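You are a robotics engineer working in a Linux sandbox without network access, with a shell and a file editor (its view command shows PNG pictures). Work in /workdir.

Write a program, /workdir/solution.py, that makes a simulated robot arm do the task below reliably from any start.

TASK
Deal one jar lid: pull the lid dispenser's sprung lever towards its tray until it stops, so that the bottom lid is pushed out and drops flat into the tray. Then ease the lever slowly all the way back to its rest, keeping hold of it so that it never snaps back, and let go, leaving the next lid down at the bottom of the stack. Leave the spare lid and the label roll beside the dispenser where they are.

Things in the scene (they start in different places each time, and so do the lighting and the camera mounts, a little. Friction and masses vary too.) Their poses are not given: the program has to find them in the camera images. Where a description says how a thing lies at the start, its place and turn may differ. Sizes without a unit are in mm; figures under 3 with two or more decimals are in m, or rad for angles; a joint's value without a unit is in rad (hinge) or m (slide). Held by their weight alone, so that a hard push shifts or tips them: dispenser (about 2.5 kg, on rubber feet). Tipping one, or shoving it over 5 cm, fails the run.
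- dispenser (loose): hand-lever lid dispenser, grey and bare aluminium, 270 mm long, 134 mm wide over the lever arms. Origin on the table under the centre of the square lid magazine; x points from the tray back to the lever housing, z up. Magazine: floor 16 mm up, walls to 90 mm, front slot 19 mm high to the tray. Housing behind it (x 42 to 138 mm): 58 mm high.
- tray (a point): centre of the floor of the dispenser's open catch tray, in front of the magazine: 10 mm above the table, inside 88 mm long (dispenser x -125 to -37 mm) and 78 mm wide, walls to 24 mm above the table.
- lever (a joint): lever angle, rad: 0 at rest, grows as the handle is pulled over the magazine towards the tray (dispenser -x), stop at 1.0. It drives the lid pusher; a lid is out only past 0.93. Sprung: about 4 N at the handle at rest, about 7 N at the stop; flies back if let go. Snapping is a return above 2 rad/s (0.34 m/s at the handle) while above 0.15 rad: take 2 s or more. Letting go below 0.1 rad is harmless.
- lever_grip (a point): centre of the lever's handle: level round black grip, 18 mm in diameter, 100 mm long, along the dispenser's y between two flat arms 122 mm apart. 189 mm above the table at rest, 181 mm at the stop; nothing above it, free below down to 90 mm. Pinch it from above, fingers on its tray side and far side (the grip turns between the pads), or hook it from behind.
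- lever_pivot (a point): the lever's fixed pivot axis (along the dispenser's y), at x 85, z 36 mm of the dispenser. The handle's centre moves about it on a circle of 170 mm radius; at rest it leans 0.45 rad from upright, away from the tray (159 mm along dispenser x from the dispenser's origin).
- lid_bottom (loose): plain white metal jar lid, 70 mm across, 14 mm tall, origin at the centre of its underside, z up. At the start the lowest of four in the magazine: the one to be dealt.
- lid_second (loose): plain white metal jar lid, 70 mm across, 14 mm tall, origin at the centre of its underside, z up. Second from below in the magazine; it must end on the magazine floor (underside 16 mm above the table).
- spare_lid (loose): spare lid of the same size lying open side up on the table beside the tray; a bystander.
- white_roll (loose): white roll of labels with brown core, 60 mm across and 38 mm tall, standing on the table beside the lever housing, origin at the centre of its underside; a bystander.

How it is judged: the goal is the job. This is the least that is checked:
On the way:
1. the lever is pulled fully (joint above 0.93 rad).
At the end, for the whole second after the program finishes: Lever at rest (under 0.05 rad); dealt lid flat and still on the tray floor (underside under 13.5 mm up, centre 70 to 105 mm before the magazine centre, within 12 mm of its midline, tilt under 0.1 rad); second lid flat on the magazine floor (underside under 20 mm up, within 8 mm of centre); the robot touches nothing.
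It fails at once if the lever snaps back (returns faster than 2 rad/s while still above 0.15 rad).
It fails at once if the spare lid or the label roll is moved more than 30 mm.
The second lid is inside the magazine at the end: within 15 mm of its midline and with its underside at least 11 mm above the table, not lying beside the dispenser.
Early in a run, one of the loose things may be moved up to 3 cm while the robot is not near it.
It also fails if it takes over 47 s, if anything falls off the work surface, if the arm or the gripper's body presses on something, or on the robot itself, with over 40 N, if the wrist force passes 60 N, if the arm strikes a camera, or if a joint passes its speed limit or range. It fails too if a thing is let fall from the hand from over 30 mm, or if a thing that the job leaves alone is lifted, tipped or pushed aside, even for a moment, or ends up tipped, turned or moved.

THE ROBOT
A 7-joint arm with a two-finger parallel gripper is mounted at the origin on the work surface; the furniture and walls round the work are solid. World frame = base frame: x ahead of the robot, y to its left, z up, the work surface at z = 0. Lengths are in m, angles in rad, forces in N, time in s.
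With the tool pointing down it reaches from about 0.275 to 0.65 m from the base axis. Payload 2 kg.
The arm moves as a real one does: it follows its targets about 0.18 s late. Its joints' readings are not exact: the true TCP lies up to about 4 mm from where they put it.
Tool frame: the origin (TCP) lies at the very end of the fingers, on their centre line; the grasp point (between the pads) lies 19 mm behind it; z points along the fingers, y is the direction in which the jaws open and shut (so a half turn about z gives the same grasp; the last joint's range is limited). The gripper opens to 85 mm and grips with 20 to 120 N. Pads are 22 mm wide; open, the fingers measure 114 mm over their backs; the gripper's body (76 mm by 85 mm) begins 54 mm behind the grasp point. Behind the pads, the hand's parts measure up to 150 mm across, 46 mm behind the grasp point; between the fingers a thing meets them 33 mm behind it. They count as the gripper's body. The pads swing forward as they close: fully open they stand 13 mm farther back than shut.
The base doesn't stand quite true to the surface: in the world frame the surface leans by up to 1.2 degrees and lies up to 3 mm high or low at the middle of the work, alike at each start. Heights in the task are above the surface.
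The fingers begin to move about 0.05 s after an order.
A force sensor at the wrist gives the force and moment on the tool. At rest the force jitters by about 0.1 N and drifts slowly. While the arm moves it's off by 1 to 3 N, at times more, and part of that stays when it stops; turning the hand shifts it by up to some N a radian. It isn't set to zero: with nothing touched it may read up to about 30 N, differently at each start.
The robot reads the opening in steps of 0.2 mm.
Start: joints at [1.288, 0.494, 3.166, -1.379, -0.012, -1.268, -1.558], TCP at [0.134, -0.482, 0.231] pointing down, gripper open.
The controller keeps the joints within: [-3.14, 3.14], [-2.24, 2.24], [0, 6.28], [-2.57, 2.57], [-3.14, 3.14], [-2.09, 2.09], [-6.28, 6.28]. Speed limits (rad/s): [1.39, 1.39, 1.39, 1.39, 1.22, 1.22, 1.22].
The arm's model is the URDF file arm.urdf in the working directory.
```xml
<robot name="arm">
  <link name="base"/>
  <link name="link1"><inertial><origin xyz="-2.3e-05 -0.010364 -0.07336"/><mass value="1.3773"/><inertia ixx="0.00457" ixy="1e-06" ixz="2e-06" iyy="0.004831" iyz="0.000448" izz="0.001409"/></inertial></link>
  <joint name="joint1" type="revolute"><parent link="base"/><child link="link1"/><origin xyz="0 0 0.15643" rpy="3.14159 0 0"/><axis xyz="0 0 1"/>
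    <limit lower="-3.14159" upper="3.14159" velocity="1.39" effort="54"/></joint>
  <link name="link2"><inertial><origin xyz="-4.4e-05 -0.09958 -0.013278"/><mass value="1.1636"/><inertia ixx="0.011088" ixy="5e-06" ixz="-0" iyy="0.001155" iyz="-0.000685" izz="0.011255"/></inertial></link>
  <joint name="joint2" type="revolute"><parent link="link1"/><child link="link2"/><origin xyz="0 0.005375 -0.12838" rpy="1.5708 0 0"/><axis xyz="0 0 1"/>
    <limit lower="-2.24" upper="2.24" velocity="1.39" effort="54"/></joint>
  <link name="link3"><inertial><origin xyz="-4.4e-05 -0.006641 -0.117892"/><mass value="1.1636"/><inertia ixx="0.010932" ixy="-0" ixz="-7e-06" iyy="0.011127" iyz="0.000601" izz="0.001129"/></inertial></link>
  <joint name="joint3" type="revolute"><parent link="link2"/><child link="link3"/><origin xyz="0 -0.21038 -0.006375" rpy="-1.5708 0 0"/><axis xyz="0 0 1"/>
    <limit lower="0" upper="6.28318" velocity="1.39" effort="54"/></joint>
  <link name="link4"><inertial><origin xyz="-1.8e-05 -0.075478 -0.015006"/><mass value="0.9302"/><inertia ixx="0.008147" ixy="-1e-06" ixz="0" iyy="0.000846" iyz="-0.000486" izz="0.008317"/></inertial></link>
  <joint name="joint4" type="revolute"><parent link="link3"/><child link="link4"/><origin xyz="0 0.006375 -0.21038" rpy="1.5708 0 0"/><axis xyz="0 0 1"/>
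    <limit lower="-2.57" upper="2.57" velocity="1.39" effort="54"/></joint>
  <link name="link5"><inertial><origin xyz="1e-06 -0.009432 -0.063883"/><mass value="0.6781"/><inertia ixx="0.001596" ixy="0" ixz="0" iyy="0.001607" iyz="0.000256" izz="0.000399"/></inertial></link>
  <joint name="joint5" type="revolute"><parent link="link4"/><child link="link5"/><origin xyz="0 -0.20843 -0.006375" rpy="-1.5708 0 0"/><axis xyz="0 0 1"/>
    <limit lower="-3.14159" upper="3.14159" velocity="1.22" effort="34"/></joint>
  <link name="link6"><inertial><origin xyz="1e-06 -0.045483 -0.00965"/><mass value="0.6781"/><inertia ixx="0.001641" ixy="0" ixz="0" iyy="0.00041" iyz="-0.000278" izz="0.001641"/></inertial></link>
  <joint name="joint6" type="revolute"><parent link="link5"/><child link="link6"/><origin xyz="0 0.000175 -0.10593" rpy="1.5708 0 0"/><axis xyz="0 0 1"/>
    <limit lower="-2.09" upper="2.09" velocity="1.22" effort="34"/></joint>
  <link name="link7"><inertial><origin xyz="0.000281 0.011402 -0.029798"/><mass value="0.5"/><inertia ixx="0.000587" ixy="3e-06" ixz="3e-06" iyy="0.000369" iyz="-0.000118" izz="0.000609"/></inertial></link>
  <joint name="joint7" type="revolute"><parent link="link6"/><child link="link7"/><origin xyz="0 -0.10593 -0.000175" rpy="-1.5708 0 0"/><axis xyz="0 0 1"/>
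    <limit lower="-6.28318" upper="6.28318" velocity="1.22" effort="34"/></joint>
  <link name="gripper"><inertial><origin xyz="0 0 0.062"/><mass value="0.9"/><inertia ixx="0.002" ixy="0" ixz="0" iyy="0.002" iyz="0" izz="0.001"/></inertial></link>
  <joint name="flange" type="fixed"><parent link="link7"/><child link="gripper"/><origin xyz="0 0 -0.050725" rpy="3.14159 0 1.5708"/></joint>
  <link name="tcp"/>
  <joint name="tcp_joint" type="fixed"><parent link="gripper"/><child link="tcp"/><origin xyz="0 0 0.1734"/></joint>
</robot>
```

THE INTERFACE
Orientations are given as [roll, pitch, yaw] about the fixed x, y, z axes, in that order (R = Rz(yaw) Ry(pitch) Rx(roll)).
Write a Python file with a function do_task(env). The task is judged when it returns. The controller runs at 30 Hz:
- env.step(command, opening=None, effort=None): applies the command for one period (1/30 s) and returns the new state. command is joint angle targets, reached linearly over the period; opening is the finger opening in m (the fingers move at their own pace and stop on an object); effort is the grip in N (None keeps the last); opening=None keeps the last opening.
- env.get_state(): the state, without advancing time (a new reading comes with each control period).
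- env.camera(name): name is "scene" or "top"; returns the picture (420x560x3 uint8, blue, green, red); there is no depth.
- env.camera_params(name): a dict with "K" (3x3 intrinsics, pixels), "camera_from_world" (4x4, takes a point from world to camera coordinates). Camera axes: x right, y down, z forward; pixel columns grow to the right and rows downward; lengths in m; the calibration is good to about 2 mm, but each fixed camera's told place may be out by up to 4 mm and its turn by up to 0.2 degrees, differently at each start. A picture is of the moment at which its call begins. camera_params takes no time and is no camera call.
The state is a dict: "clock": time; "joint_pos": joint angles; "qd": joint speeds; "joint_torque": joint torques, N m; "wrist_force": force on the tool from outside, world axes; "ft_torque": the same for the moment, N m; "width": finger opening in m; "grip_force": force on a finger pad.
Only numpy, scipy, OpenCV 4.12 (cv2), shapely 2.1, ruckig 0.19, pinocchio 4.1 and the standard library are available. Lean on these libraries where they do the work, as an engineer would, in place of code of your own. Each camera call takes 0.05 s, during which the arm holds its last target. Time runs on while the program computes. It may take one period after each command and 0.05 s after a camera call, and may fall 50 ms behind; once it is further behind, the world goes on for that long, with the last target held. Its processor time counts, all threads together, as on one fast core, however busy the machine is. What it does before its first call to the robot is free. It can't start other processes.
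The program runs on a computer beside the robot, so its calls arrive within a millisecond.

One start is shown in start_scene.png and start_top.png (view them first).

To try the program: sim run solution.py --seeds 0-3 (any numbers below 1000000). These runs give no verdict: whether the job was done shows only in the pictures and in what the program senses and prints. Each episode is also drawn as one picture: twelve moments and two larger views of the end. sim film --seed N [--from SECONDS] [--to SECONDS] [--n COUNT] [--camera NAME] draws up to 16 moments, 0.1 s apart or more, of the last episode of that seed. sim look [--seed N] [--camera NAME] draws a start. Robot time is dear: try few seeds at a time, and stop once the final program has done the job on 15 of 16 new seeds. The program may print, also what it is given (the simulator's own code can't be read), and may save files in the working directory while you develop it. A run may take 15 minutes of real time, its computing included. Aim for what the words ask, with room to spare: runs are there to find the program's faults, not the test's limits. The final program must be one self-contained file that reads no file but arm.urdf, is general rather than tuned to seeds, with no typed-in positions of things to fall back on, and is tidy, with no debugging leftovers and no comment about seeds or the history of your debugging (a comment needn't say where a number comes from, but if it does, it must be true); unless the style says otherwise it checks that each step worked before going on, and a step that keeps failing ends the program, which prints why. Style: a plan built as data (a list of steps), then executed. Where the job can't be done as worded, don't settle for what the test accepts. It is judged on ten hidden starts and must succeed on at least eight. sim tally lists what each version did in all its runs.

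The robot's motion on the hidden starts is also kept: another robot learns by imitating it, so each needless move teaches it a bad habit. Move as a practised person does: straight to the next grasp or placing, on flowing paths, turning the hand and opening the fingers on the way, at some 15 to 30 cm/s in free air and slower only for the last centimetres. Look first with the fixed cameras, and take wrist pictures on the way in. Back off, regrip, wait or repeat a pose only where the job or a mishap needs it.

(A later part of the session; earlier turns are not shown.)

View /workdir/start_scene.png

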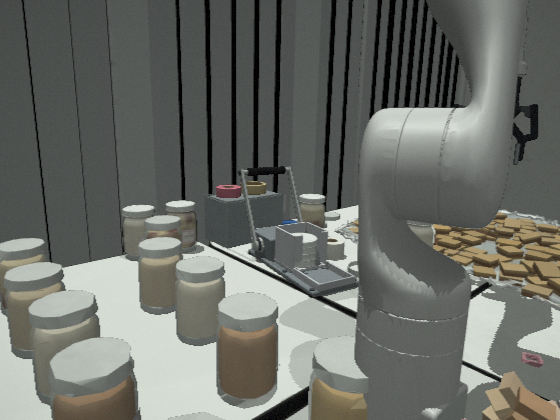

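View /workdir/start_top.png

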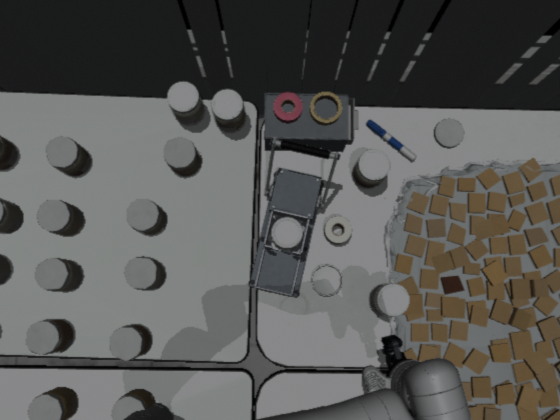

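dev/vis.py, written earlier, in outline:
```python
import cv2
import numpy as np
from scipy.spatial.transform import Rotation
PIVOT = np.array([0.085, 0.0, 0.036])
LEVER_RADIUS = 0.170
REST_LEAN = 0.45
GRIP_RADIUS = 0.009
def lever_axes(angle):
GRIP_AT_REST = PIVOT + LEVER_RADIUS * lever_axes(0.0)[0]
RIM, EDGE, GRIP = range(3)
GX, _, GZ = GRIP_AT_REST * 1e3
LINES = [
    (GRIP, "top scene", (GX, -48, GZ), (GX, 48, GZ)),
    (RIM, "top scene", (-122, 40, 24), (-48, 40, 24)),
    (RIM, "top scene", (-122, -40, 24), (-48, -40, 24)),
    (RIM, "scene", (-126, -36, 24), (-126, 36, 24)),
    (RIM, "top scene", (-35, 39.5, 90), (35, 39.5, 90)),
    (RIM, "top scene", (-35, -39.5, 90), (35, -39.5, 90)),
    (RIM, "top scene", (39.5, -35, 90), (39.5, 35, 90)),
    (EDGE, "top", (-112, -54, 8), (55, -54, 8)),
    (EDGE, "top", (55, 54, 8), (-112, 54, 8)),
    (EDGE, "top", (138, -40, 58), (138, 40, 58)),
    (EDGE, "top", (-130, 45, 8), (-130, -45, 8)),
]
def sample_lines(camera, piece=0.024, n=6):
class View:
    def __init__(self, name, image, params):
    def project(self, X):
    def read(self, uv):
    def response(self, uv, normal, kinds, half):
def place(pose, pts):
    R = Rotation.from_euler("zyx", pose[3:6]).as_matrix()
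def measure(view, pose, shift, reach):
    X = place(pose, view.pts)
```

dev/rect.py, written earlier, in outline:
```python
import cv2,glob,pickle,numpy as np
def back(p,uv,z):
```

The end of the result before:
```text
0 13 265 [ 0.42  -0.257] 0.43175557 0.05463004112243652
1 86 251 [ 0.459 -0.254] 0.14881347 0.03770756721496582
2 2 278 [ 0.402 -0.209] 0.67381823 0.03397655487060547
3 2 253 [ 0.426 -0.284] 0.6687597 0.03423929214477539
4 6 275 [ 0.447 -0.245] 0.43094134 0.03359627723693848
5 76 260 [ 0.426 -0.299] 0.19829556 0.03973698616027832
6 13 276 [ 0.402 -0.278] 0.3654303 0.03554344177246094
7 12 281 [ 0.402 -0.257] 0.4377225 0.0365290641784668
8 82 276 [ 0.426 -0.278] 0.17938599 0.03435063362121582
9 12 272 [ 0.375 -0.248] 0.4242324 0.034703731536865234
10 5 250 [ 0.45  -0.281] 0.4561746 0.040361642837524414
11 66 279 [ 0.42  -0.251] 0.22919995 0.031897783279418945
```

```bash
cd /workdir; cat > dev/vis.py <<'E'
import cv2
import numpy as np
from scipy.optimize import least_squares
from scipy.spatial.transform import Rotation

PIVOT = np.array([0.085, 0.0, 0.036])
LEVER_RADIUS = 0.170
REST_LEAN = 0.45
GRIP_RADIUS = 0.009

def lever_axes(angle):
    lean = REST_LEAN - angle
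    return (np.array([np.sin(lean), 0.0, np.cos(lean)]), np.array([-np.cos(lean), 0.0, np.sin(lean)]))
GRIP_AT_REST = PIVOT + LEVER_RADIUS * lever_axes(0.0)[0]

RIM, EDGE, GRIP = range(3)
GX, _, GZ = GRIP_AT_REST * 1e3
LINES = [
    (GRIP, "top scene", (GX, -48, GZ), (GX, 48, GZ)),
    (RIM, "top scene", (-122, 40, 24), (-48, 40, 24)),
    (RIM, "top scene", (-122, -40, 24), (-48, -40, 24)),
    (RIM, "scene", (-126, -36, 24), (-126, 36, 24)),
    (RIM, "top scene", (-35, 39.5, 90), (35, 39.5, 90)),
    (RIM, "top scene", (-35, -39.5, 90), (35, -39.5, 90)),
    (RIM, "top scene", (39.5, -35, 90), (39.5, 35, 90)),
    (EDGE, "top", (-112, -54, 8), (55, -54, 8)),
    (EDGE, "top", (55, 54, 8), (-112, 54, 8)),
    (EDGE, "top", (138, -40, 58), (138, 40, 58)),
    (EDGE, "top", (-130, 45, 8), (-130, -45, 8)),
    (EDGE, "scene", (100, 54, 3), (-112, 54, 3)),
]

def sample_lines(camera, piece=0.024, n=6):
    pts, kinds, ids = [], [], []
    for k,(kind, cams, a, b) in enumerate(LINES):
        if camera in cams:
            a, b = np.array(a) / 1e3, np.array(b) / 1e3
            m = round(np.linalg.norm(b - a) / piece)
            pts.append(np.linspace(a, b, m * n).reshape(m, n, 3)); kinds += [kind] * m; ids+=[k]*m
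    return np.concatenate(pts), np.array(kinds), np.array(ids)

def place(pose, pts):
    return pts @ Rotation.from_euler("zyx", pose[3:6]).as_matrix().T + pose[:3]

class View:
    def __init__(self, name, image, params):
        self.name=name
        self.P = np.asarray(params["K"]) @ np.asarray(params["camera_from_world"])[:3]
        self.f = params["K"][0][0]
        self.eye = np.linalg.inv(params["camera_from_world"])[:3, 3]
        self.img = np.log(cv2.cvtColor(image, cv2.COLOR_BGR2GRAY).astype(np.float32) + 12)
        self.pts, self.kinds, self.ids = sample_lines(name)
        self.shift=np.zeros(2)
    def project(self, X):
        h = X @ self.P[:, :3].T + self.P[:, 3]
        return h[..., :2] / h[..., 2:]+self.shift
    def read(self, uv):
        m = uv.astype(np.float32).reshape(-1, uv.shape[-2], 2)
        return cv2.remap(self.img, m, None, cv2.INTER_LINEAR, borderMode=cv2.BORDER_REPLICATE).reshape(uv.shape[:-1])
    def scan(self, pose, offs):
        X = place(pose, self.pts)
        uv = self.project(X)
        t = uv[:, -1] - uv[:, 0]
        nrm = np.stack([-t[:, 1], t[:, 0]], -1) / np.linalg.norm(t, axis=1)[:, None]
        def prof(d):
            o = offs + np.broadcast_to(d, len(uv))[:, None]
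            return self.read(uv[:, None] + o[:, :, None, None] * nrm[:, None, None]).mean(-1)
        half = GRIP_RADIUS * self.f / np.linalg.norm(X[:, 0] - self.eye, axis=1)
        k = self.kinds[:, None]
        a,b=prof(1.5),prof(-1.5)
        rim = prof(0.) - .75*np.maximum(a,b) - .25*np.minimum(a,b)
        edge = (prof(.75) - prof(-.75))/2
        grip = np.minimum(prof(half + 1) - prof(half - 1), prof(-half - 1) - prof(-half + 1))/2
        return uv.mean(1), nrm, np.select([k == RIM, k == EDGE], [rim, edge], grip)
    def measure(self, pose, reach):
        offs=np.arange(-reach,reach+.01,.2)
        uv,nrm,r=self.scan(pose,offs)
        j=r.argmax(1)
        w=np.clip(r.max(1)/.08,0,1)*(j>0)*(j<len(offs)-1)
        return uv+offs[j][:,None]*nrm,nrm,w
    def vote(self, pose, span, turn):
        offs=np.arange(-30,30.1,.5)
        uv,nrm,r=self.scan(pose,offs)
        r=np.tanh(np.maximum(r,0)/.1)*np.where(self.kinds==GRIP,2,1)[:,None]
        mid=self.pts.mean(1)
        J=np.array([((self.project(place(pose+1e-3*np.eye(6)[i],mid))-uv)*nrm).sum(1)/1e-3 for i in (0,1,3)])
        s=np.arange(-span,span+1e-6,.002)
        g=np.stack(np.meshgrid(s,s,np.arange(-turn,turn+1e-6,.015)),-1).reshape(-1,3)
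        j=np.clip(np.rint((g@J+30)*2).astype(int),0,len(offs)-1)
        sc=r[np.arange(len(r)),j].mean(1)
        p=pose.copy();p[[0,1,3]]+=g[sc.argmax()]
        return p,sc.max()

def candidates(v,n=4):
    res=.004
    G=np.stack(np.meshgrid(np.arange(.1,.75,res),np.arange(-.7,.3,res),indexing='ij'),-1)
    pl=v.read(v.project(np.concatenate([G,0*G[...,:1]+.072],-1)))
    r=np.hypot(*np.mgrid[-16:17,-16:17])*res
    inner=(r<.033).astype('f');outer=((r>.036)&(r<.056)).astype('f')
    s=cv2.filter2D(pl,-1,inner/inner.sum()-outer/outer.sum())
    pk=(s==cv2.dilate(s,np.ones((9,9))))
    c=G[pk][np.argsort(-s[pk])[:40]]
    yaw=np.arange(-np.pi,np.pi,.04)
    def patch(xs,ys,z):
        p=np.array([(x,y,z) for x in xs for y in ys])/1e3
        R=Rotation.from_euler('z',yaw[:,None]).as_matrix()
        X=np.einsum('aij,pj->api',R,p)[None]+np.c_[c,0*c[:,0]][:,None,None]
        return v.read(v.project(X)).mean(-1)
    lid=patch([-18,18],[-18,18],72);hou=patch([60,120],[-30,30],58);tray=patch([-110,-60],[-25,25],10)
    tab=patch([-110,-60],[-68,68],0);grip=patch([GX],[-36,-12,12,36],GZ);gap=patch([GX-20],[-36,-12,12,36],GZ)
    sc=sum(np.tanh(d/.4) for d in (lid-hou,lid-tray,tab-tray,(gap-grip)/2,(tray-grip)/2))
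    o=np.argsort(-sc.max(1))[:n]
    return [(np.array([*c[i],0,yaw[sc[i].argmax()],0,0]),sc[i].max(),i) for i in o]
E
cat > dev/t2.py <<'E'
import sys;sys.path.insert(0,'dev')
from vis import *
from rect import D
import time
np.set_printoptions(precision=4,suppress=True,linewidth=170)
tiles=[];R=[];res={}
for k,d in enumerate(D):
    v=View('top',d['top'],d['top_p']);s=View('scene',d['scene'],d['scene_p']);t=time.time()
    C=candidates(v);t1=time.time()-t
    V=[v.vote(c[0],.012,.09) for c in C]
    p=max(V,key=lambda a:a[1])[0]
    ps,ss=s.vote(p,.03,.03)
    print(k,[(round(float(c[1]),2),int(c[2]),round(a[1],2).item()) for c,a in zip(C,V)],p[[0,1,3]],(ps-p)[[0,1,3]],round(ss,2),round(t1,3),round(time.time()-t,3))
    s.shift=(s.project(place(ps,s.pts))-s.project(place(p,s.pts))).mean((0,1))
    x=np.r_[p,0,0,s.shift]
    for it in range(3):
        M=[w.measure(x[:6],2) for w in (v,s)]
        def f(x):
            v.shift=x[6:8];s.shift=x[8:10]
            return np.concatenate([((w.project(place(x[:6],w.pts.mean(1)))-m)*n).sum(1)*q/.4 for w,(m,n,q) in zip((v,s),M)]+[x[6:]/1.3/3,[x[2]/.1],x[4:6]/.1])
        x=least_squares(f,x,loss='soft_l1',x_scale=[1e-3]*3+[.01]*3+[1]*4).x;f(x)
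    R.append(x)
    for w,(m,n,q) in zip((v,s),M):
        e=((w.project(place(x[:6],w.pts.mean(1)))-m)*n).sum(1)
        for i,a,b in zip(w.ids,e,q): res.setdefault((w.name,int(i)),[]).append((a,b))
        c=w.project(place(x[:6],np.array([[.02,0,.08]])))[0].astype(int)-90
        im=cv2.resize(d[w.name][c[1]:c[1]+180,c[0]:c[0]+180],None,fx=3,fy=3,interpolation=cv2.INTER_CUBIC)
        for uv,b in zip(w.project(place(x[:6],w.pts)),q):
            u=((uv-c+.5)*3-.5).round().astype(int);cv2.line(im,tuple(u[0]),tuple(u[-1]),(0,int(255*b),int(255*(1-b))))
        tiles.append(im)
R=np.array(R);print(R);print(R.mean(0),R.std(0))
for k,a in res.items():
    a=np.array(a);g=a[:,1]>.5;print(k,'%.2f %.2f sd %.2f'%(g.mean(),np.median(a[g,0]),a[g,0].std()))
cv2.imwrite('/tmp/fit.png',np.vstack([np.hstack(tiles[i:i+4]) for i in (0,4,16,20)]))
E
python dev/t2.py
```

View /tmp/fit.png

```text
0 [(4.12, 5, 0.72), (3.59, 16, 0.16), (3.45, 9, 0.16), (3.41, 2, 0.1)] [ 0.42   -0.258   0.4084] [0.008 0.004 0.015] 0.64 0.08 0.192
1 [(4.11, 2, 0.81), (3.32, 29, 0.13), (3.22, 0, 0.23), (3.14, 15, 0.16)] [ 0.436  -0.3    -0.2416] [-0.008  0.     0.015] 0.93 0.05 0.171
2 [(4.6, 2, 0.9), (3.47, 0, 0.13), (3.45, 7, 0.12), (3.33, 25, 0.04)] [ 0.404  -0.21    0.8284] [ 0.     0.    -0.015] 0.75 0.064 0.176
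3 [(4.39, 2, 0.49), (3.83, 4, 0.17), (3.79, 12, 0.23), (3.62, 22, 0.08)] [ 0.424  -0.284  -0.0166] [-0.012  0.008 -0.03 ] 0.51 0.052 0.163
4 [(3.8, 36, 0.38), (3.59, 1, 0.1), (3.47, 30, 0.1), (3.41, 0, 0.14)] [ 0.168   0.3    -1.5366] [ 0.006 -0.02   0.   ] 0.04 0.051 0.155
Traceback (most recent call last):
  File "/workdir/dev/t2.py", line 27, in <module>
    im=cv2.resize(d[w.name][c[1]:c[1]+180,c[0]:c[0]+180],None,fx=3,fy=3,interpolation=cv2.INTER_CUBIC)
cv2.error: OpenCV(4.12.0) /io/opencv/modules/imgproc/src/resize.cpp:4208: error: (-215:Assertion failed) !ssize.empty() in function 'resize'
```

```text
The path /tmp/fit.png does not exist. Please provide a valid path.
```

```bash
cd /workdir; python - <<'E'
s=open('dev/vis.py').read()
s=s[:s.index('def candidates')]+'''
PATCHES = {
    "lid": (72, [(-20, 0), (20, 0), (0, -20), (0, 20)]),
    "housing": (58, [(65, -30), (65, 30), (120, -30), (120, 30)]),
    "tray": (10, [(-105, -20), (-105, 20), (-65, 0)]),
    "table": (0, [(-90, -70), (-90, 70), (-146, 0)]),
    "grip": (GZ, [(GX, -35), (GX, 0), (GX, 35)]),
    "gap": (GZ, [(GX - 22, -30), (GX - 22, 30)]),
}
CONTRASTS = [("lid", "housing", .4), ("lid", "tray", .4), ("table", "tray", .4), ("gap", "grip", 1.), ("housing", "grip", .8)]
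def candidates(v,n=5):
    cell,pad=.005,36
    G=np.stack(np.meshgrid(np.arange(.0,.9,cell),np.arange(-.8,.4,cell),indexing='ij'),-1)
    planes={k:v.read(v.project(np.dstack([G,0*G[...,0]+z/1e3]))) for k,(z,_) in PATCHES.items()}
    G=G[pad:-pad,pad:-pad];h,w=G.shape[:2]
    found=[]
    for yaw in np.arange(-np.pi,np.pi,.06):
        R=np.array([[np.cos(yaw),np.sin(yaw)],[-np.sin(yaw),np.cos(yaw)]])
        m={k:sum(planes[k][i:i+h,j:j+w] for i,j in np.rint(np.array(p)@R/1e3/cell).astype(int)+pad)/len(p) for k,(_,p) in PATCHES.items()}
        sc=sum(np.minimum((m[a]-m[b])/f,1) for a,b,f in CONTRASTS)+.1*(m['gap']-m['grip']+m['lid']-m['tray'])
        i=np.unravel_index(sc.argmax(),sc.shape)
        found.append((np.array([*G[i],0,yaw,0,0]),sc[i],0))
    return sorted(found,key=lambda a:-a[1])[:n]
'''
open('dev/vis.py','w').write(s)
E
OMP_NUM_THREADS=1 OPENBLAS_NUM_THREADS=1 python dev/t2.py
```

View /tmp/fit.png

```text
0 [(5.27, 0, 0.39), (5.25, 0, 0.33), (5.21, 0, 0.23), (5.21, 0, 0.72), (5.2, 0, 0.28)] [ 0.419  -0.257   0.4434] [ 0.008  0.004 -0.015] 0.59 0.185 0.328
1 [(5.18, 0, 0.33), (5.18, 0, 0.8), (5.17, 0, 0.82), (5.17, 0, 0.52), (5.17, 0, 0.54)] [ 0.435  -0.3    -0.2466] [-0.008  0.     0.015] 0.94 0.175 0.307
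2 [(5.26, 0, 0.89), (5.26, 0, 0.88), (5.26, 0, 0.89), (5.25, 0, 0.83), (5.2, 0, 0.33)] [ 0.404  -0.209   0.8334] [ 0.    -0.002 -0.03 ] 0.73 0.19 0.319
3 [(5.26, 0, 0.63), (5.25, 0, 0.58), (5.25, 0, 0.53), (5.25, 0, 0.75), (5.24, 0, 0.76)] [ 0.423  -0.283  -0.1566] [-0.012  0.01   0.   ] 0.94 0.167 0.296
4 [(5.17, 0, 0.15), (5.08, 0, 0.15), (5.06, 0, 0.1), (5.05, 0, 0.2), (5.02, 0, 0.22)] [ 0.692  -0.169   0.8784] [0.018 0.01  0.03 ] 0.23 0.167 0.293
5 [(5.18, 0, 0.86), (5.16, 0, 0.12), (5.16, 0, 0.18), (5.14, 0, 0.14), (5.14, 0, 0.87)] [ 0.442  -0.211   0.0684] [ 0.008 -0.002  0.015] 0.78 0.153 0.278
6 [(4.99, 0, 0.1), (4.9, 0, 0.16), (4.85, 0, 0.19), (4.82, 0, 0.16), (4.77, 0, 0.09)] [ 0.697  -0.17    0.4734] [-0.004 -0.02   0.015] 0.14 0.146 0.265
7 [(5.25, 0, 0.24), (5.25, 0, 0.23), (5.24, 0, 0.18), (5.23, 0, 0.22), (5.21, 0, 0.75)] [ 0.399  -0.256   0.0084] [-0.006  0.002 -0.015] 0.79 0.162 0.297
8 [(5.3, 0, 0.26), (5.27, 0, 0.23), (5.27, 0, 0.27), (5.24, 0, 0.25), (5.2, 0, 0.26)] [ 0.676  -0.02   -2.5716] [ 0.03  -0.014  0.015] 0.32 0.188 0.322
9 [(5.23, 0, 0.84), (5.21, 0, 0.45), (5.21, 0, 0.78), (5.2, 0, 0.81), (5.19, 0, 0.67)] [ 0.413  -0.328   0.6384] [-0.008  0.004  0.   ] 0.82 0.187 0.32
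10 [(5.12, 0, 0.92), (5.12, 0, 0.62), (5.08, 0, 0.32), (5.03, 0, 0.53), (4.98, 0, 0.41)] [ 0.451  -0.283  -0.0816] [ 0.004 -0.004  0.   ] 0.65 0.189 0.322
11 [(5.28, 0, 0.87), (5.27, 0, 0.44), (5.27, 0, 0.89), (5.27, 0, 0.87), (5.26, 0, 0.84)] [ 0.361  -0.298  -0.2166] [0.004 0.002 0.   ] 0.85 0.189 0.325
[[ 0.4098 -0.2514  0.0105  0.4172 -0.0008 -0.0009  3.2885 -4.0362 -3.5656  2.4267]
 [ 0.4182 -0.2929  0.016  -0.2408  0.0053  0.0043  2.8006 -6.6151 -0.2328  5.7315]
 [ 0.3971 -0.217   0.0051  0.8361 -0.0049  0.0017 -3.3742 -2.675  -4.3108  2.0962]
 [ 0.4129 -0.2763  0.0158 -0.1525 -0.0062  0.0023  3.0745 -4.2103 -0.4829  7.8057]
 [ 0.7036 -0.1702 -0.0113  0.8722 -0.0337 -0.0452 -0.9293  2.0472 -5.5644 -4.8938]
 [ 0.4302 -0.2021  0.0101  0.0763  0.0093  0.0068  4.1971 -4.2257 -2.7084  1.2116]
 [ 0.6862 -0.1672 -0.0055  0.4809  0.0707  0.1012  0.4612 -3.594   2.178  -1.5875]
 [ 0.3852 -0.2474  0.0134  0.0073  0.0012  0.0108  4.2084 -5.9282 -0.638   5.1366]
 [ 0.6788 -0.0155  0.0167 -2.5042 -0.0361  0.022  -0.7393 -1.1219 -0.656   0.7296]
 [ 0.3937 -0.319   0.0103  0.6339  0.0034 -0.0018  3.8521 -8.1695 -1.6318  3.1505]
 [ 0.4328 -0.27    0.0083 -0.0761  0.0128  0.0171  5.3085 -7.6488 -1.4101  0.0289]
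 [ 0.3584 -0.2932  0.0174 -0.2245 -0.0036  0.0009  2.4603  0.027  -1.1629  7.0594]]
[ 0.4756 -0.2268  0.0089  0.0105  0.0015  0.0099  2.0507 -3.8459 -1.6821  2.4079] [0.1251 0.0789 0.0086 0.8505 0.0255 0.0317 2.5009 2.9447 1.9898 3.5249]
('top', 0) 0.85 0.17 sd 0.36
('top', 1) 0.81 0.37 sd 0.38
('top', 2) 0.78 -0.27 sd 0.12
('top', 4) 0.75 -0.00 sd 0.14
('top', 5) 0.75 -0.16 sd 0.14
('top', 6) 0.81 -0.19 sd 0.26
('top', 7) 0.77 -0.43 sd 0.39
('top', 8) 0.70 -1.02 sd 0.49
('top', 9) 0.75 0.22 sd 0.21
('top', 10) 0.65 0.21 sd 0.21
('scene', 0) 0.77 0.18 sd 0.31
('scene', 1) 0.81 -0.09 sd 0.37
('scene', 2) 0.50 -0.41 sd 0.45
('scene', 3) 0.61 -0.15 sd 0.37
('scene', 4) 0.81 -0.28 sd 0.34
('scene', 5) 0.83 -0.04 sd 0.26
('scene', 6) 0.83 -0.05 sd 0.27
('scene', 11) 0.68 -0.23 sd 0.50
```

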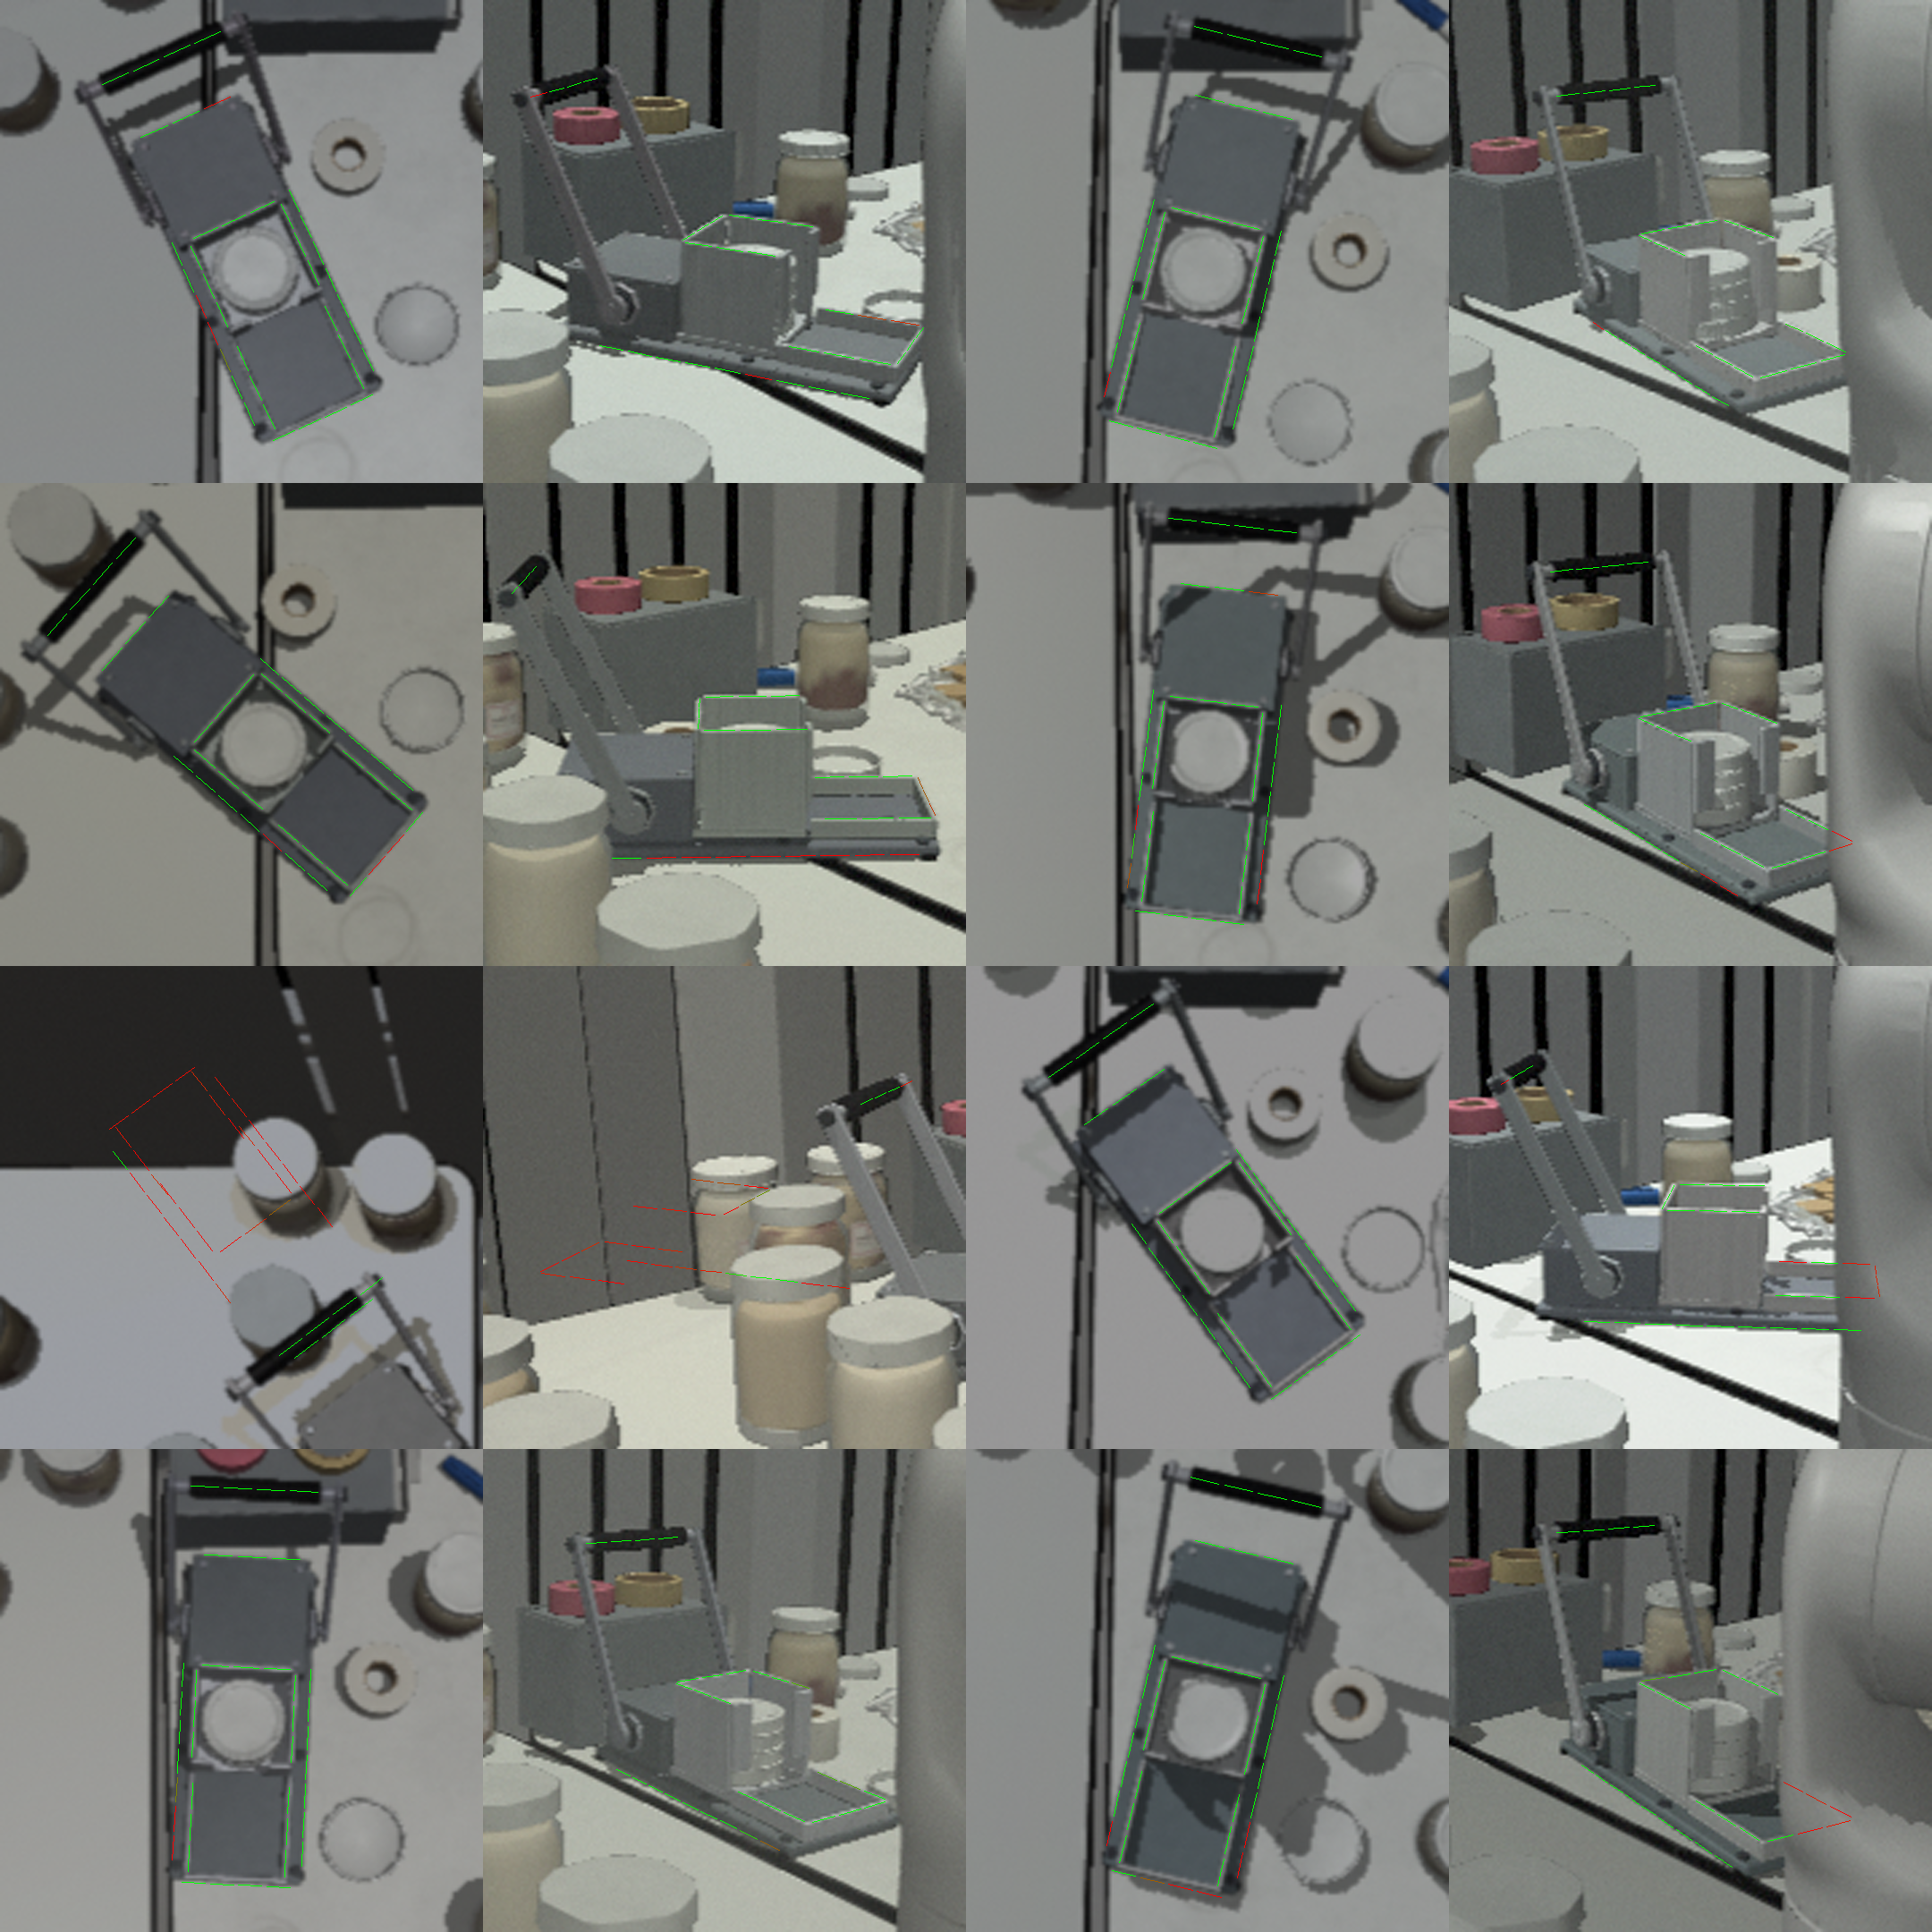

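```bash
cd /workdir; python - <<'E'
s=open('dev/vis.py').read()
s=s[:s.index('PATCHES = ')]+'''
# bright point, dark point (mm), log-contrast that counts in full
CONTRASTS = [pair for s in (-1, 1) for pair in (
    ((20, 15 * s, 72), (65, 30 * s, 58), 0.25),
    ((-20, 15 * s, 72), (-70, 22 * s, 10), 0.25),
    ((-105, 66 * s, 0), (-105, 25 * s, 10), 0.25),
    ((-60, 66 * s, 0), (-60, 25 * s, 10), 0.25),
    ((-143, 25 * s, 0), (-112, 15 * s, 10), 0.25),
    ((-90, 10 * s, 10), (GX, 12 * s, GZ), 0.7),
    ((110, 30 * s, 58), (GX, 38 * s, GZ), 0.7),
    ((GX - 22, 25 * s, GZ), (GX, 25 * s, GZ), 0.7),
)]
def candidates(v,n=6):
    cell,pad=.006,30
    G=np.stack(np.meshgrid(np.arange(.0,.9,cell),np.arange(-.8,.4,cell),indexing='ij'),-1)
    planes={z:v.read(v.project(np.dstack([G,0*G[...,0]+z/1e3]))) for z in {p[2] for c in CONTRASTS for p in c[:2]}}
    G=G[pad:-pad,pad:-pad];h,w=G.shape[:2]
    found=[]
    for yaw in np.arange(-np.pi,np.pi,.05):
        c,s=np.cos(yaw)/cell/1e3,np.sin(yaw)/cell/1e3
        def at(x,y,z):
            i,j=pad+round(c*x-s*y),pad+round(s*x+c*y)
            return planes[z][i:i+h,j:j+w]
        sc=sum(np.tanh((at(*a)-at(*b))/f) for a,b,f in CONTRASTS)
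        i=np.unravel_index(sc.argmax(),sc.shape)
        found.append((np.array([*G[i],0,yaw,0,0]),sc[i],0))
    found=sorted(found,key=lambda a:-a[1])
    print('   best false',max(a[1] for a in found if np.linalg.norm(a[0][:2]-found[0][0][:2])>.05))
    return found[:n]
'''
s=s.replace("-54, 8","-52.5, 8").replace(" 54, 8"," 52.5, 8")
open('dev/vis.py','w').write(s)
s=open('dev/t2.py').read()
s=s.replace("[x[6:]/1.3/3,[x[2]/.1],x[4:6]/.1]","[x[6:]/1.3*3,[x[2]/.003*3],x[4:6]/.02]").replace("v.vote(c[0],.012,.09)","v.vote(c[0],.016,.09)")
open('dev/t2.py','w').write(s)
E
OMP_NUM_THREADS=1 OPENBLAS_NUM_THREADS=1 python dev/t2.py
```

```bash
cd /workdir; cat > dev/k.py <<'E'
import pinocchio as pin,numpy as np
np.set_printoptions(precision=3,suppress=True,linewidth=170)
m=pin.buildModelFromUrdf('arm.urdf');d=m.createData();f=m.getFrameId('tcp')
q0=np.array([1.288,0.494,3.166,-1.379,-0.012,-1.268,-1.558])
pin.framesForwardKinematics(m,d,q0);print(d.oMf[f])
def ik(q,p,R):
    q=q.copy()
    for i in range(200):
        pin.framesForwardKinematics(m,d,q);T=d.oMf[f]
        e=np.r_[p-T.translation,pin.log3(R@T.rotation.T)]
        J=pin.computeFrameJacobian(m,d,q,f,pin.LOCAL_WORLD_ALIGNED)
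        q+=.3*J.T@np.linalg.solve(J@J.T+1e-4*np.eye(6),e)
    return q,np.linalg.norm(e),np.linalg.svd(J)[1][-1]
for p,yaw in [((.59,-.34),-.25),((.61,-.3),-.08),((.52,-.1),.85),((.64,-.36),-.25)]:
  for z in (.17,.24):
    for sg in (1,-1):
        y=sg*np.array([np.cos(yaw),np.sin(yaw),0]);zz=np.array([0,0,-1.]);R=np.c_[np.cross(y,zz),y,zz]
        print(p,round(np.hypot(*p),3),z,sg,*ik(q0,np.array([*p,z]),R))
E
python dev/k.py
```

```text
   best false 12.672003
0 [(14.48, 0, 0.68), (14.12, 0, 0.62), (14.0, 0, 0.7), (13.96, 0, 0.67), (13.63, 0, 0.55), (13.55, 0, 0.61)] [ 0.42   -0.26    0.4134] [ 0.008  0.004 -0.015] 0.58 0.316 0.494
   best false 11.15437
1 [(14.53, 0, 0.73), (13.71, 0, 0.29), (13.53, 0, 0.74), (13.48, 0, 0.33), (13.34, 0, 0.4), (13.28, 0, 0.67)] [ 0.434  -0.3    -0.2516] [-0.006  0.     0.03 ] 0.95 0.318 0.491
   best false 13.175771
2 [(15.34, 0, 0.83), (15.31, 0, 0.81), (14.45, 0, 0.82), (13.59, 0, 0.8), (13.59, 0, 0.5), (13.44, 0, 0.7)] [ 0.404  -0.21    0.8284] [ 0.     0.    -0.015] 0.75 0.327 0.496
   best false 12.699387
3 [(13.58, 0, 0.46), (13.49, 0, 0.56), (13.25, 0, 0.61), (13.02, 0, 0.73), (13.0, 0, 0.7), (12.93, 0, 0.66)] [ 0.424  -0.284  -0.1616] [-0.012  0.01   0.015] 0.95 0.33 0.519
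   best false 12.915558
4 [(13.07, 0, 0.12), (12.92, 0, 0.56), (12.63, 0, 0.58), (12.62, 0, 0.15), (12.47, 0, 0.15), (12.44, 0, 0.1)] [ 0.446  -0.246  -0.1716] [ 0.01  -0.002  0.03 ] 0.78 0.334 0.512
   best false 13.180838
5 [(15.07, 0, 0.75), (15.06, 0, 0.73), (14.97, 0, 0.75), (13.5, 0, 0.65), (13.5, 0, 0.59), (13.18, 0, 0.12)] [ 0.442  -0.212   0.0634] [ 0.008 -0.002  0.   ] 0.77 0.324 0.452
   best false 12.829198
6 [(13.17, 0, 0.58), (12.83, 0, 0.12), (12.61, 0, 0.15), (12.41, 0, 0.11), (12.36, 0, 0.17), (12.32, 0, 0.61)] [ 0.402  -0.282   0.1784] [ 0.01  0.   -0.03] 0.62 0.244 0.425
   best false 12.706209
7 [(15.06, 0, 0.63), (15.05, 0, 0.69), (14.27, 0, 0.71), (13.72, 0, 0.51), (13.56, 0, 0.62), (13.54, 0, 0.53)] [ 0.4    -0.258   0.0134] [-0.006  0.004 -0.015] 0.79 0.295 0.427
   best false 13.140625
8 [(14.98, 0, 0.68), (14.97, 0, 0.71), (13.82, 0, 0.67), (13.79, 0, 0.6), (13.14, 0, 0.14), (12.95, 0, 0.54)] [ 0.406  -0.188   0.6584] [0.016 0.006 0.03 ] 0.57 0.213 0.35
   best false 13.751133
9 [(15.25, 0, 0.75), (15.2, 0, 0.72), (15.0, 0, 0.71), (14.45, 0, 0.59), (14.35, 0, 0.7), (14.11, 0, 0.17)] [ 0.414  -0.328   0.6434] [-0.008  0.004  0.   ] 0.8 0.326 0.504
   best false 11.424947
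10 [(13.73, 0, 0.7), (13.16, 0, 0.79), (13.12, 0, 0.76), (13.11, 0, 0.36), (13.09, 0, 0.48), (13.02, 0, 0.84)] [ 0.452  -0.284  -0.0916] [ 0.002 -0.004  0.   ] 0.65 0.328 0.499
   best false 12.863659
11 [(14.55, 0, 0.75), (13.66, 0, 0.77), (13.51, 0, 0.64), (13.49, 0, 0.8), (13.26, 0, 0.64), (13.22, 0, 0.51)] [ 0.362  -0.3    -0.2366] [0.002 0.004 0.015] 0.82 0.309 0.48
[[ 0.4189 -0.2519  0.0033  0.4131 -0.0129 -0.0243  3.8478 -0.6953 -0.0988  0.0064]
 [ 0.4255 -0.2969  0.0015 -0.2357  0.004   0.0148  0.419  -4.3126  0.0103  0.2096]
 [ 0.4051 -0.2112  0.0004  0.8307 -0.0235 -0.01   -0.1368 -0.1857  0.1729 -0.0454]
 [ 0.4199 -0.2781 -0.0002 -0.1408 -0.0059  0.0254  0.9128 -1.9321 -0.0764  1.4224]
 [ 0.4445 -0.2407  0.0045 -0.1644  0.006   0.0032  2.3716 -0.1382 -0.4283 -0.1615]
 [ 0.4411 -0.2069  0.0036  0.0707  0.0008 -0.0158  2.8987 -0.008  -0.431  -0.267 ]
 [ 0.401  -0.2754  0.004   0.1694 -0.0069 -0.0239  3.1602 -0.0804 -0.2809  0.0091]
 [ 0.3973 -0.2575 -0.0003 -0.0023 -0.0057 -0.0246  0.9553 -1.4159 -0.0231  0.5626]
 [ 0.4051 -0.1826  0.0059  0.6487 -0.0123 -0.0094  3.2984 -0.9738 -0.0516 -0.0708]
 [ 0.4088 -0.327   0.0004  0.6265 -0.0138 -0.0265  1.0491 -2.6476  0.0724  0.6438]
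 [ 0.45   -0.2832  0.0024 -0.0821  0.0004 -0.0124  0.6395 -0.5694 -0.0492  0.0312]
 [ 0.3614 -0.2941  0.0007 -0.2126 -0.0013  0.0185  1.3047  0.0799 -0.7745 -0.004 ]]
[ 0.4149 -0.2588  0.0022  0.1601 -0.0059 -0.0071  1.7267 -1.0733 -0.1632  0.1947] [0.0233 0.0406 0.002  0.3599 0.0082 0.0175 1.2607 1.2697 0.2557 0.4518]
('top', 0) 1.00 -0.02 sd 0.37
('top', 1) 1.00 0.98 sd 0.45
('top', 2) 1.00 0.02 sd 0.42
('top', 4) 1.00 0.19 sd 0.19
('top', 5) 1.00 -0.21 sd 0.23
('top', 6) 1.00 -0.20 sd 0.21
('top', 7) 0.85 -0.45 sd 0.71
('top', 8) 0.40 -0.62 sd 0.98
('top', 9) 0.78 -0.04 sd 0.22
('top', 10) 0.83 -0.20 sd 0.52
('scene', 0) 0.94 -0.13 sd 0.58
('scene', 1) 0.97 -0.41 sd 0.31
('scene', 2) 0.75 -0.38 sd 0.42
('scene', 3) 0.75 0.24 sd 0.23
('scene', 4) 0.94 -0.93 sd 0.56
('scene', 5) 1.00 -0.04 sd 0.24
('scene', 6) 1.00 -0.01 sd 0.26
('scene', 11) 0.83 -0.58 sd 0.38
```

```text
  R =
    0.267251    -0.963627  6.78783e-05
   -0.963627    -0.267251 -0.000747889
 0.000738826  0.000134465           -1
  p =  0.133554 -0.481938  0.231546

(0.59, -0.34) 0.681 0.17 1 [ 0.628  1.099  2.611 -0.47   0.468 -1.629  0.147] 1.4525195674730138e-17 0.0660328130974195
(0.59, -0.34) 0.681 0.17 -1 [ 0.505  1.056  3.234 -0.487 -0.08  -1.6   -2.844] 5.169934382689784e-16 0.06620042475747197
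(0.59, -0.34) 0.681 0.24 1 [ 0.517  1.19   2.537  0.016  0.608 -1.965  0.277] 0.002970284993243097 0.00012317115341182127
(0.59, -0.34) 0.681 0.24 -1 [ 0.524  1.171  3.254 -0.003 -0.112 -1.967 -2.867] 0.0030243129584367288 2.644042307686776e-05
(0.61, -0.3) 0.68 0.17 1 [ 0.572  1.098  2.572 -0.482  0.502 -1.627  0.239] 2.6787186250536086e-16 0.0676947630804736
(0.61, -0.3) 0.68 0.17 -1 [ 0.448  1.051  3.19  -0.498 -0.042 -1.593 -2.75 ] 5.376946937081355e-16 0.06791555357022334
(0.61, -0.3) 0.68 0.24 1 [ 0.452  1.189  2.543  0.016  0.602 -1.966  0.381] 0.0019339978928856274 0.000122285301210772
(0.61, -0.3) 0.68 0.24 -1 [ 0.459  1.172  3.196 -0.002 -0.054 -1.968 -2.763] 0.0019886068963265954 1.2726735450059092e-05
(0.52, -0.1) 0.53 0.17 1 [-0.021  0.627  3.51  -1.388 -0.231 -1.169 -5.059] 1.158920515989812e-15 0.1692240508886604
(0.52, -0.1) 0.53 0.17 -1 [ 0.339  0.633  2.887 -1.37   0.163 -1.159 -2.226] 5.201584887278748e-16 0.16999401618915133
(0.52, -0.1) 0.53 0.24 1 [ 0.017  0.565  3.454 -1.249 -0.17  -1.353 -5.112] 1.4995064149457976e-15 0.1566240835374808
(0.52, -0.1) 0.53 0.24 -1 [ 0.349  0.58   2.858 -1.232  0.158 -1.351 -2.216] 1.23939330136216e-16 0.15702040918713844
(0.64, -0.36) 0.734 0.17 1 [ 0.595  1.241  2.042 -0.251  1.03  -1.77   0.118] 0.03213020071798352 0.009493651659809432
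(0.64, -0.36) 0.734 0.17 -1 [ 0.473  1.16   3.483 -0.296 -0.307 -1.7   -2.814] 0.03164561660093786 0.008397204510040878
(0.64, -0.36) 0.734 0.24 1 [ 0.452  1.196  1.627  0.095  1.554 -1.946  0.304] 0.06072823284494023 0.035974400730062576
(0.64, -0.36) 0.734 0.24 -1 [ 0.426  1.1    4.048 -0.281 -0.797 -1.863 -2.723] 0.08711172417712314 0.06726429041957172
```

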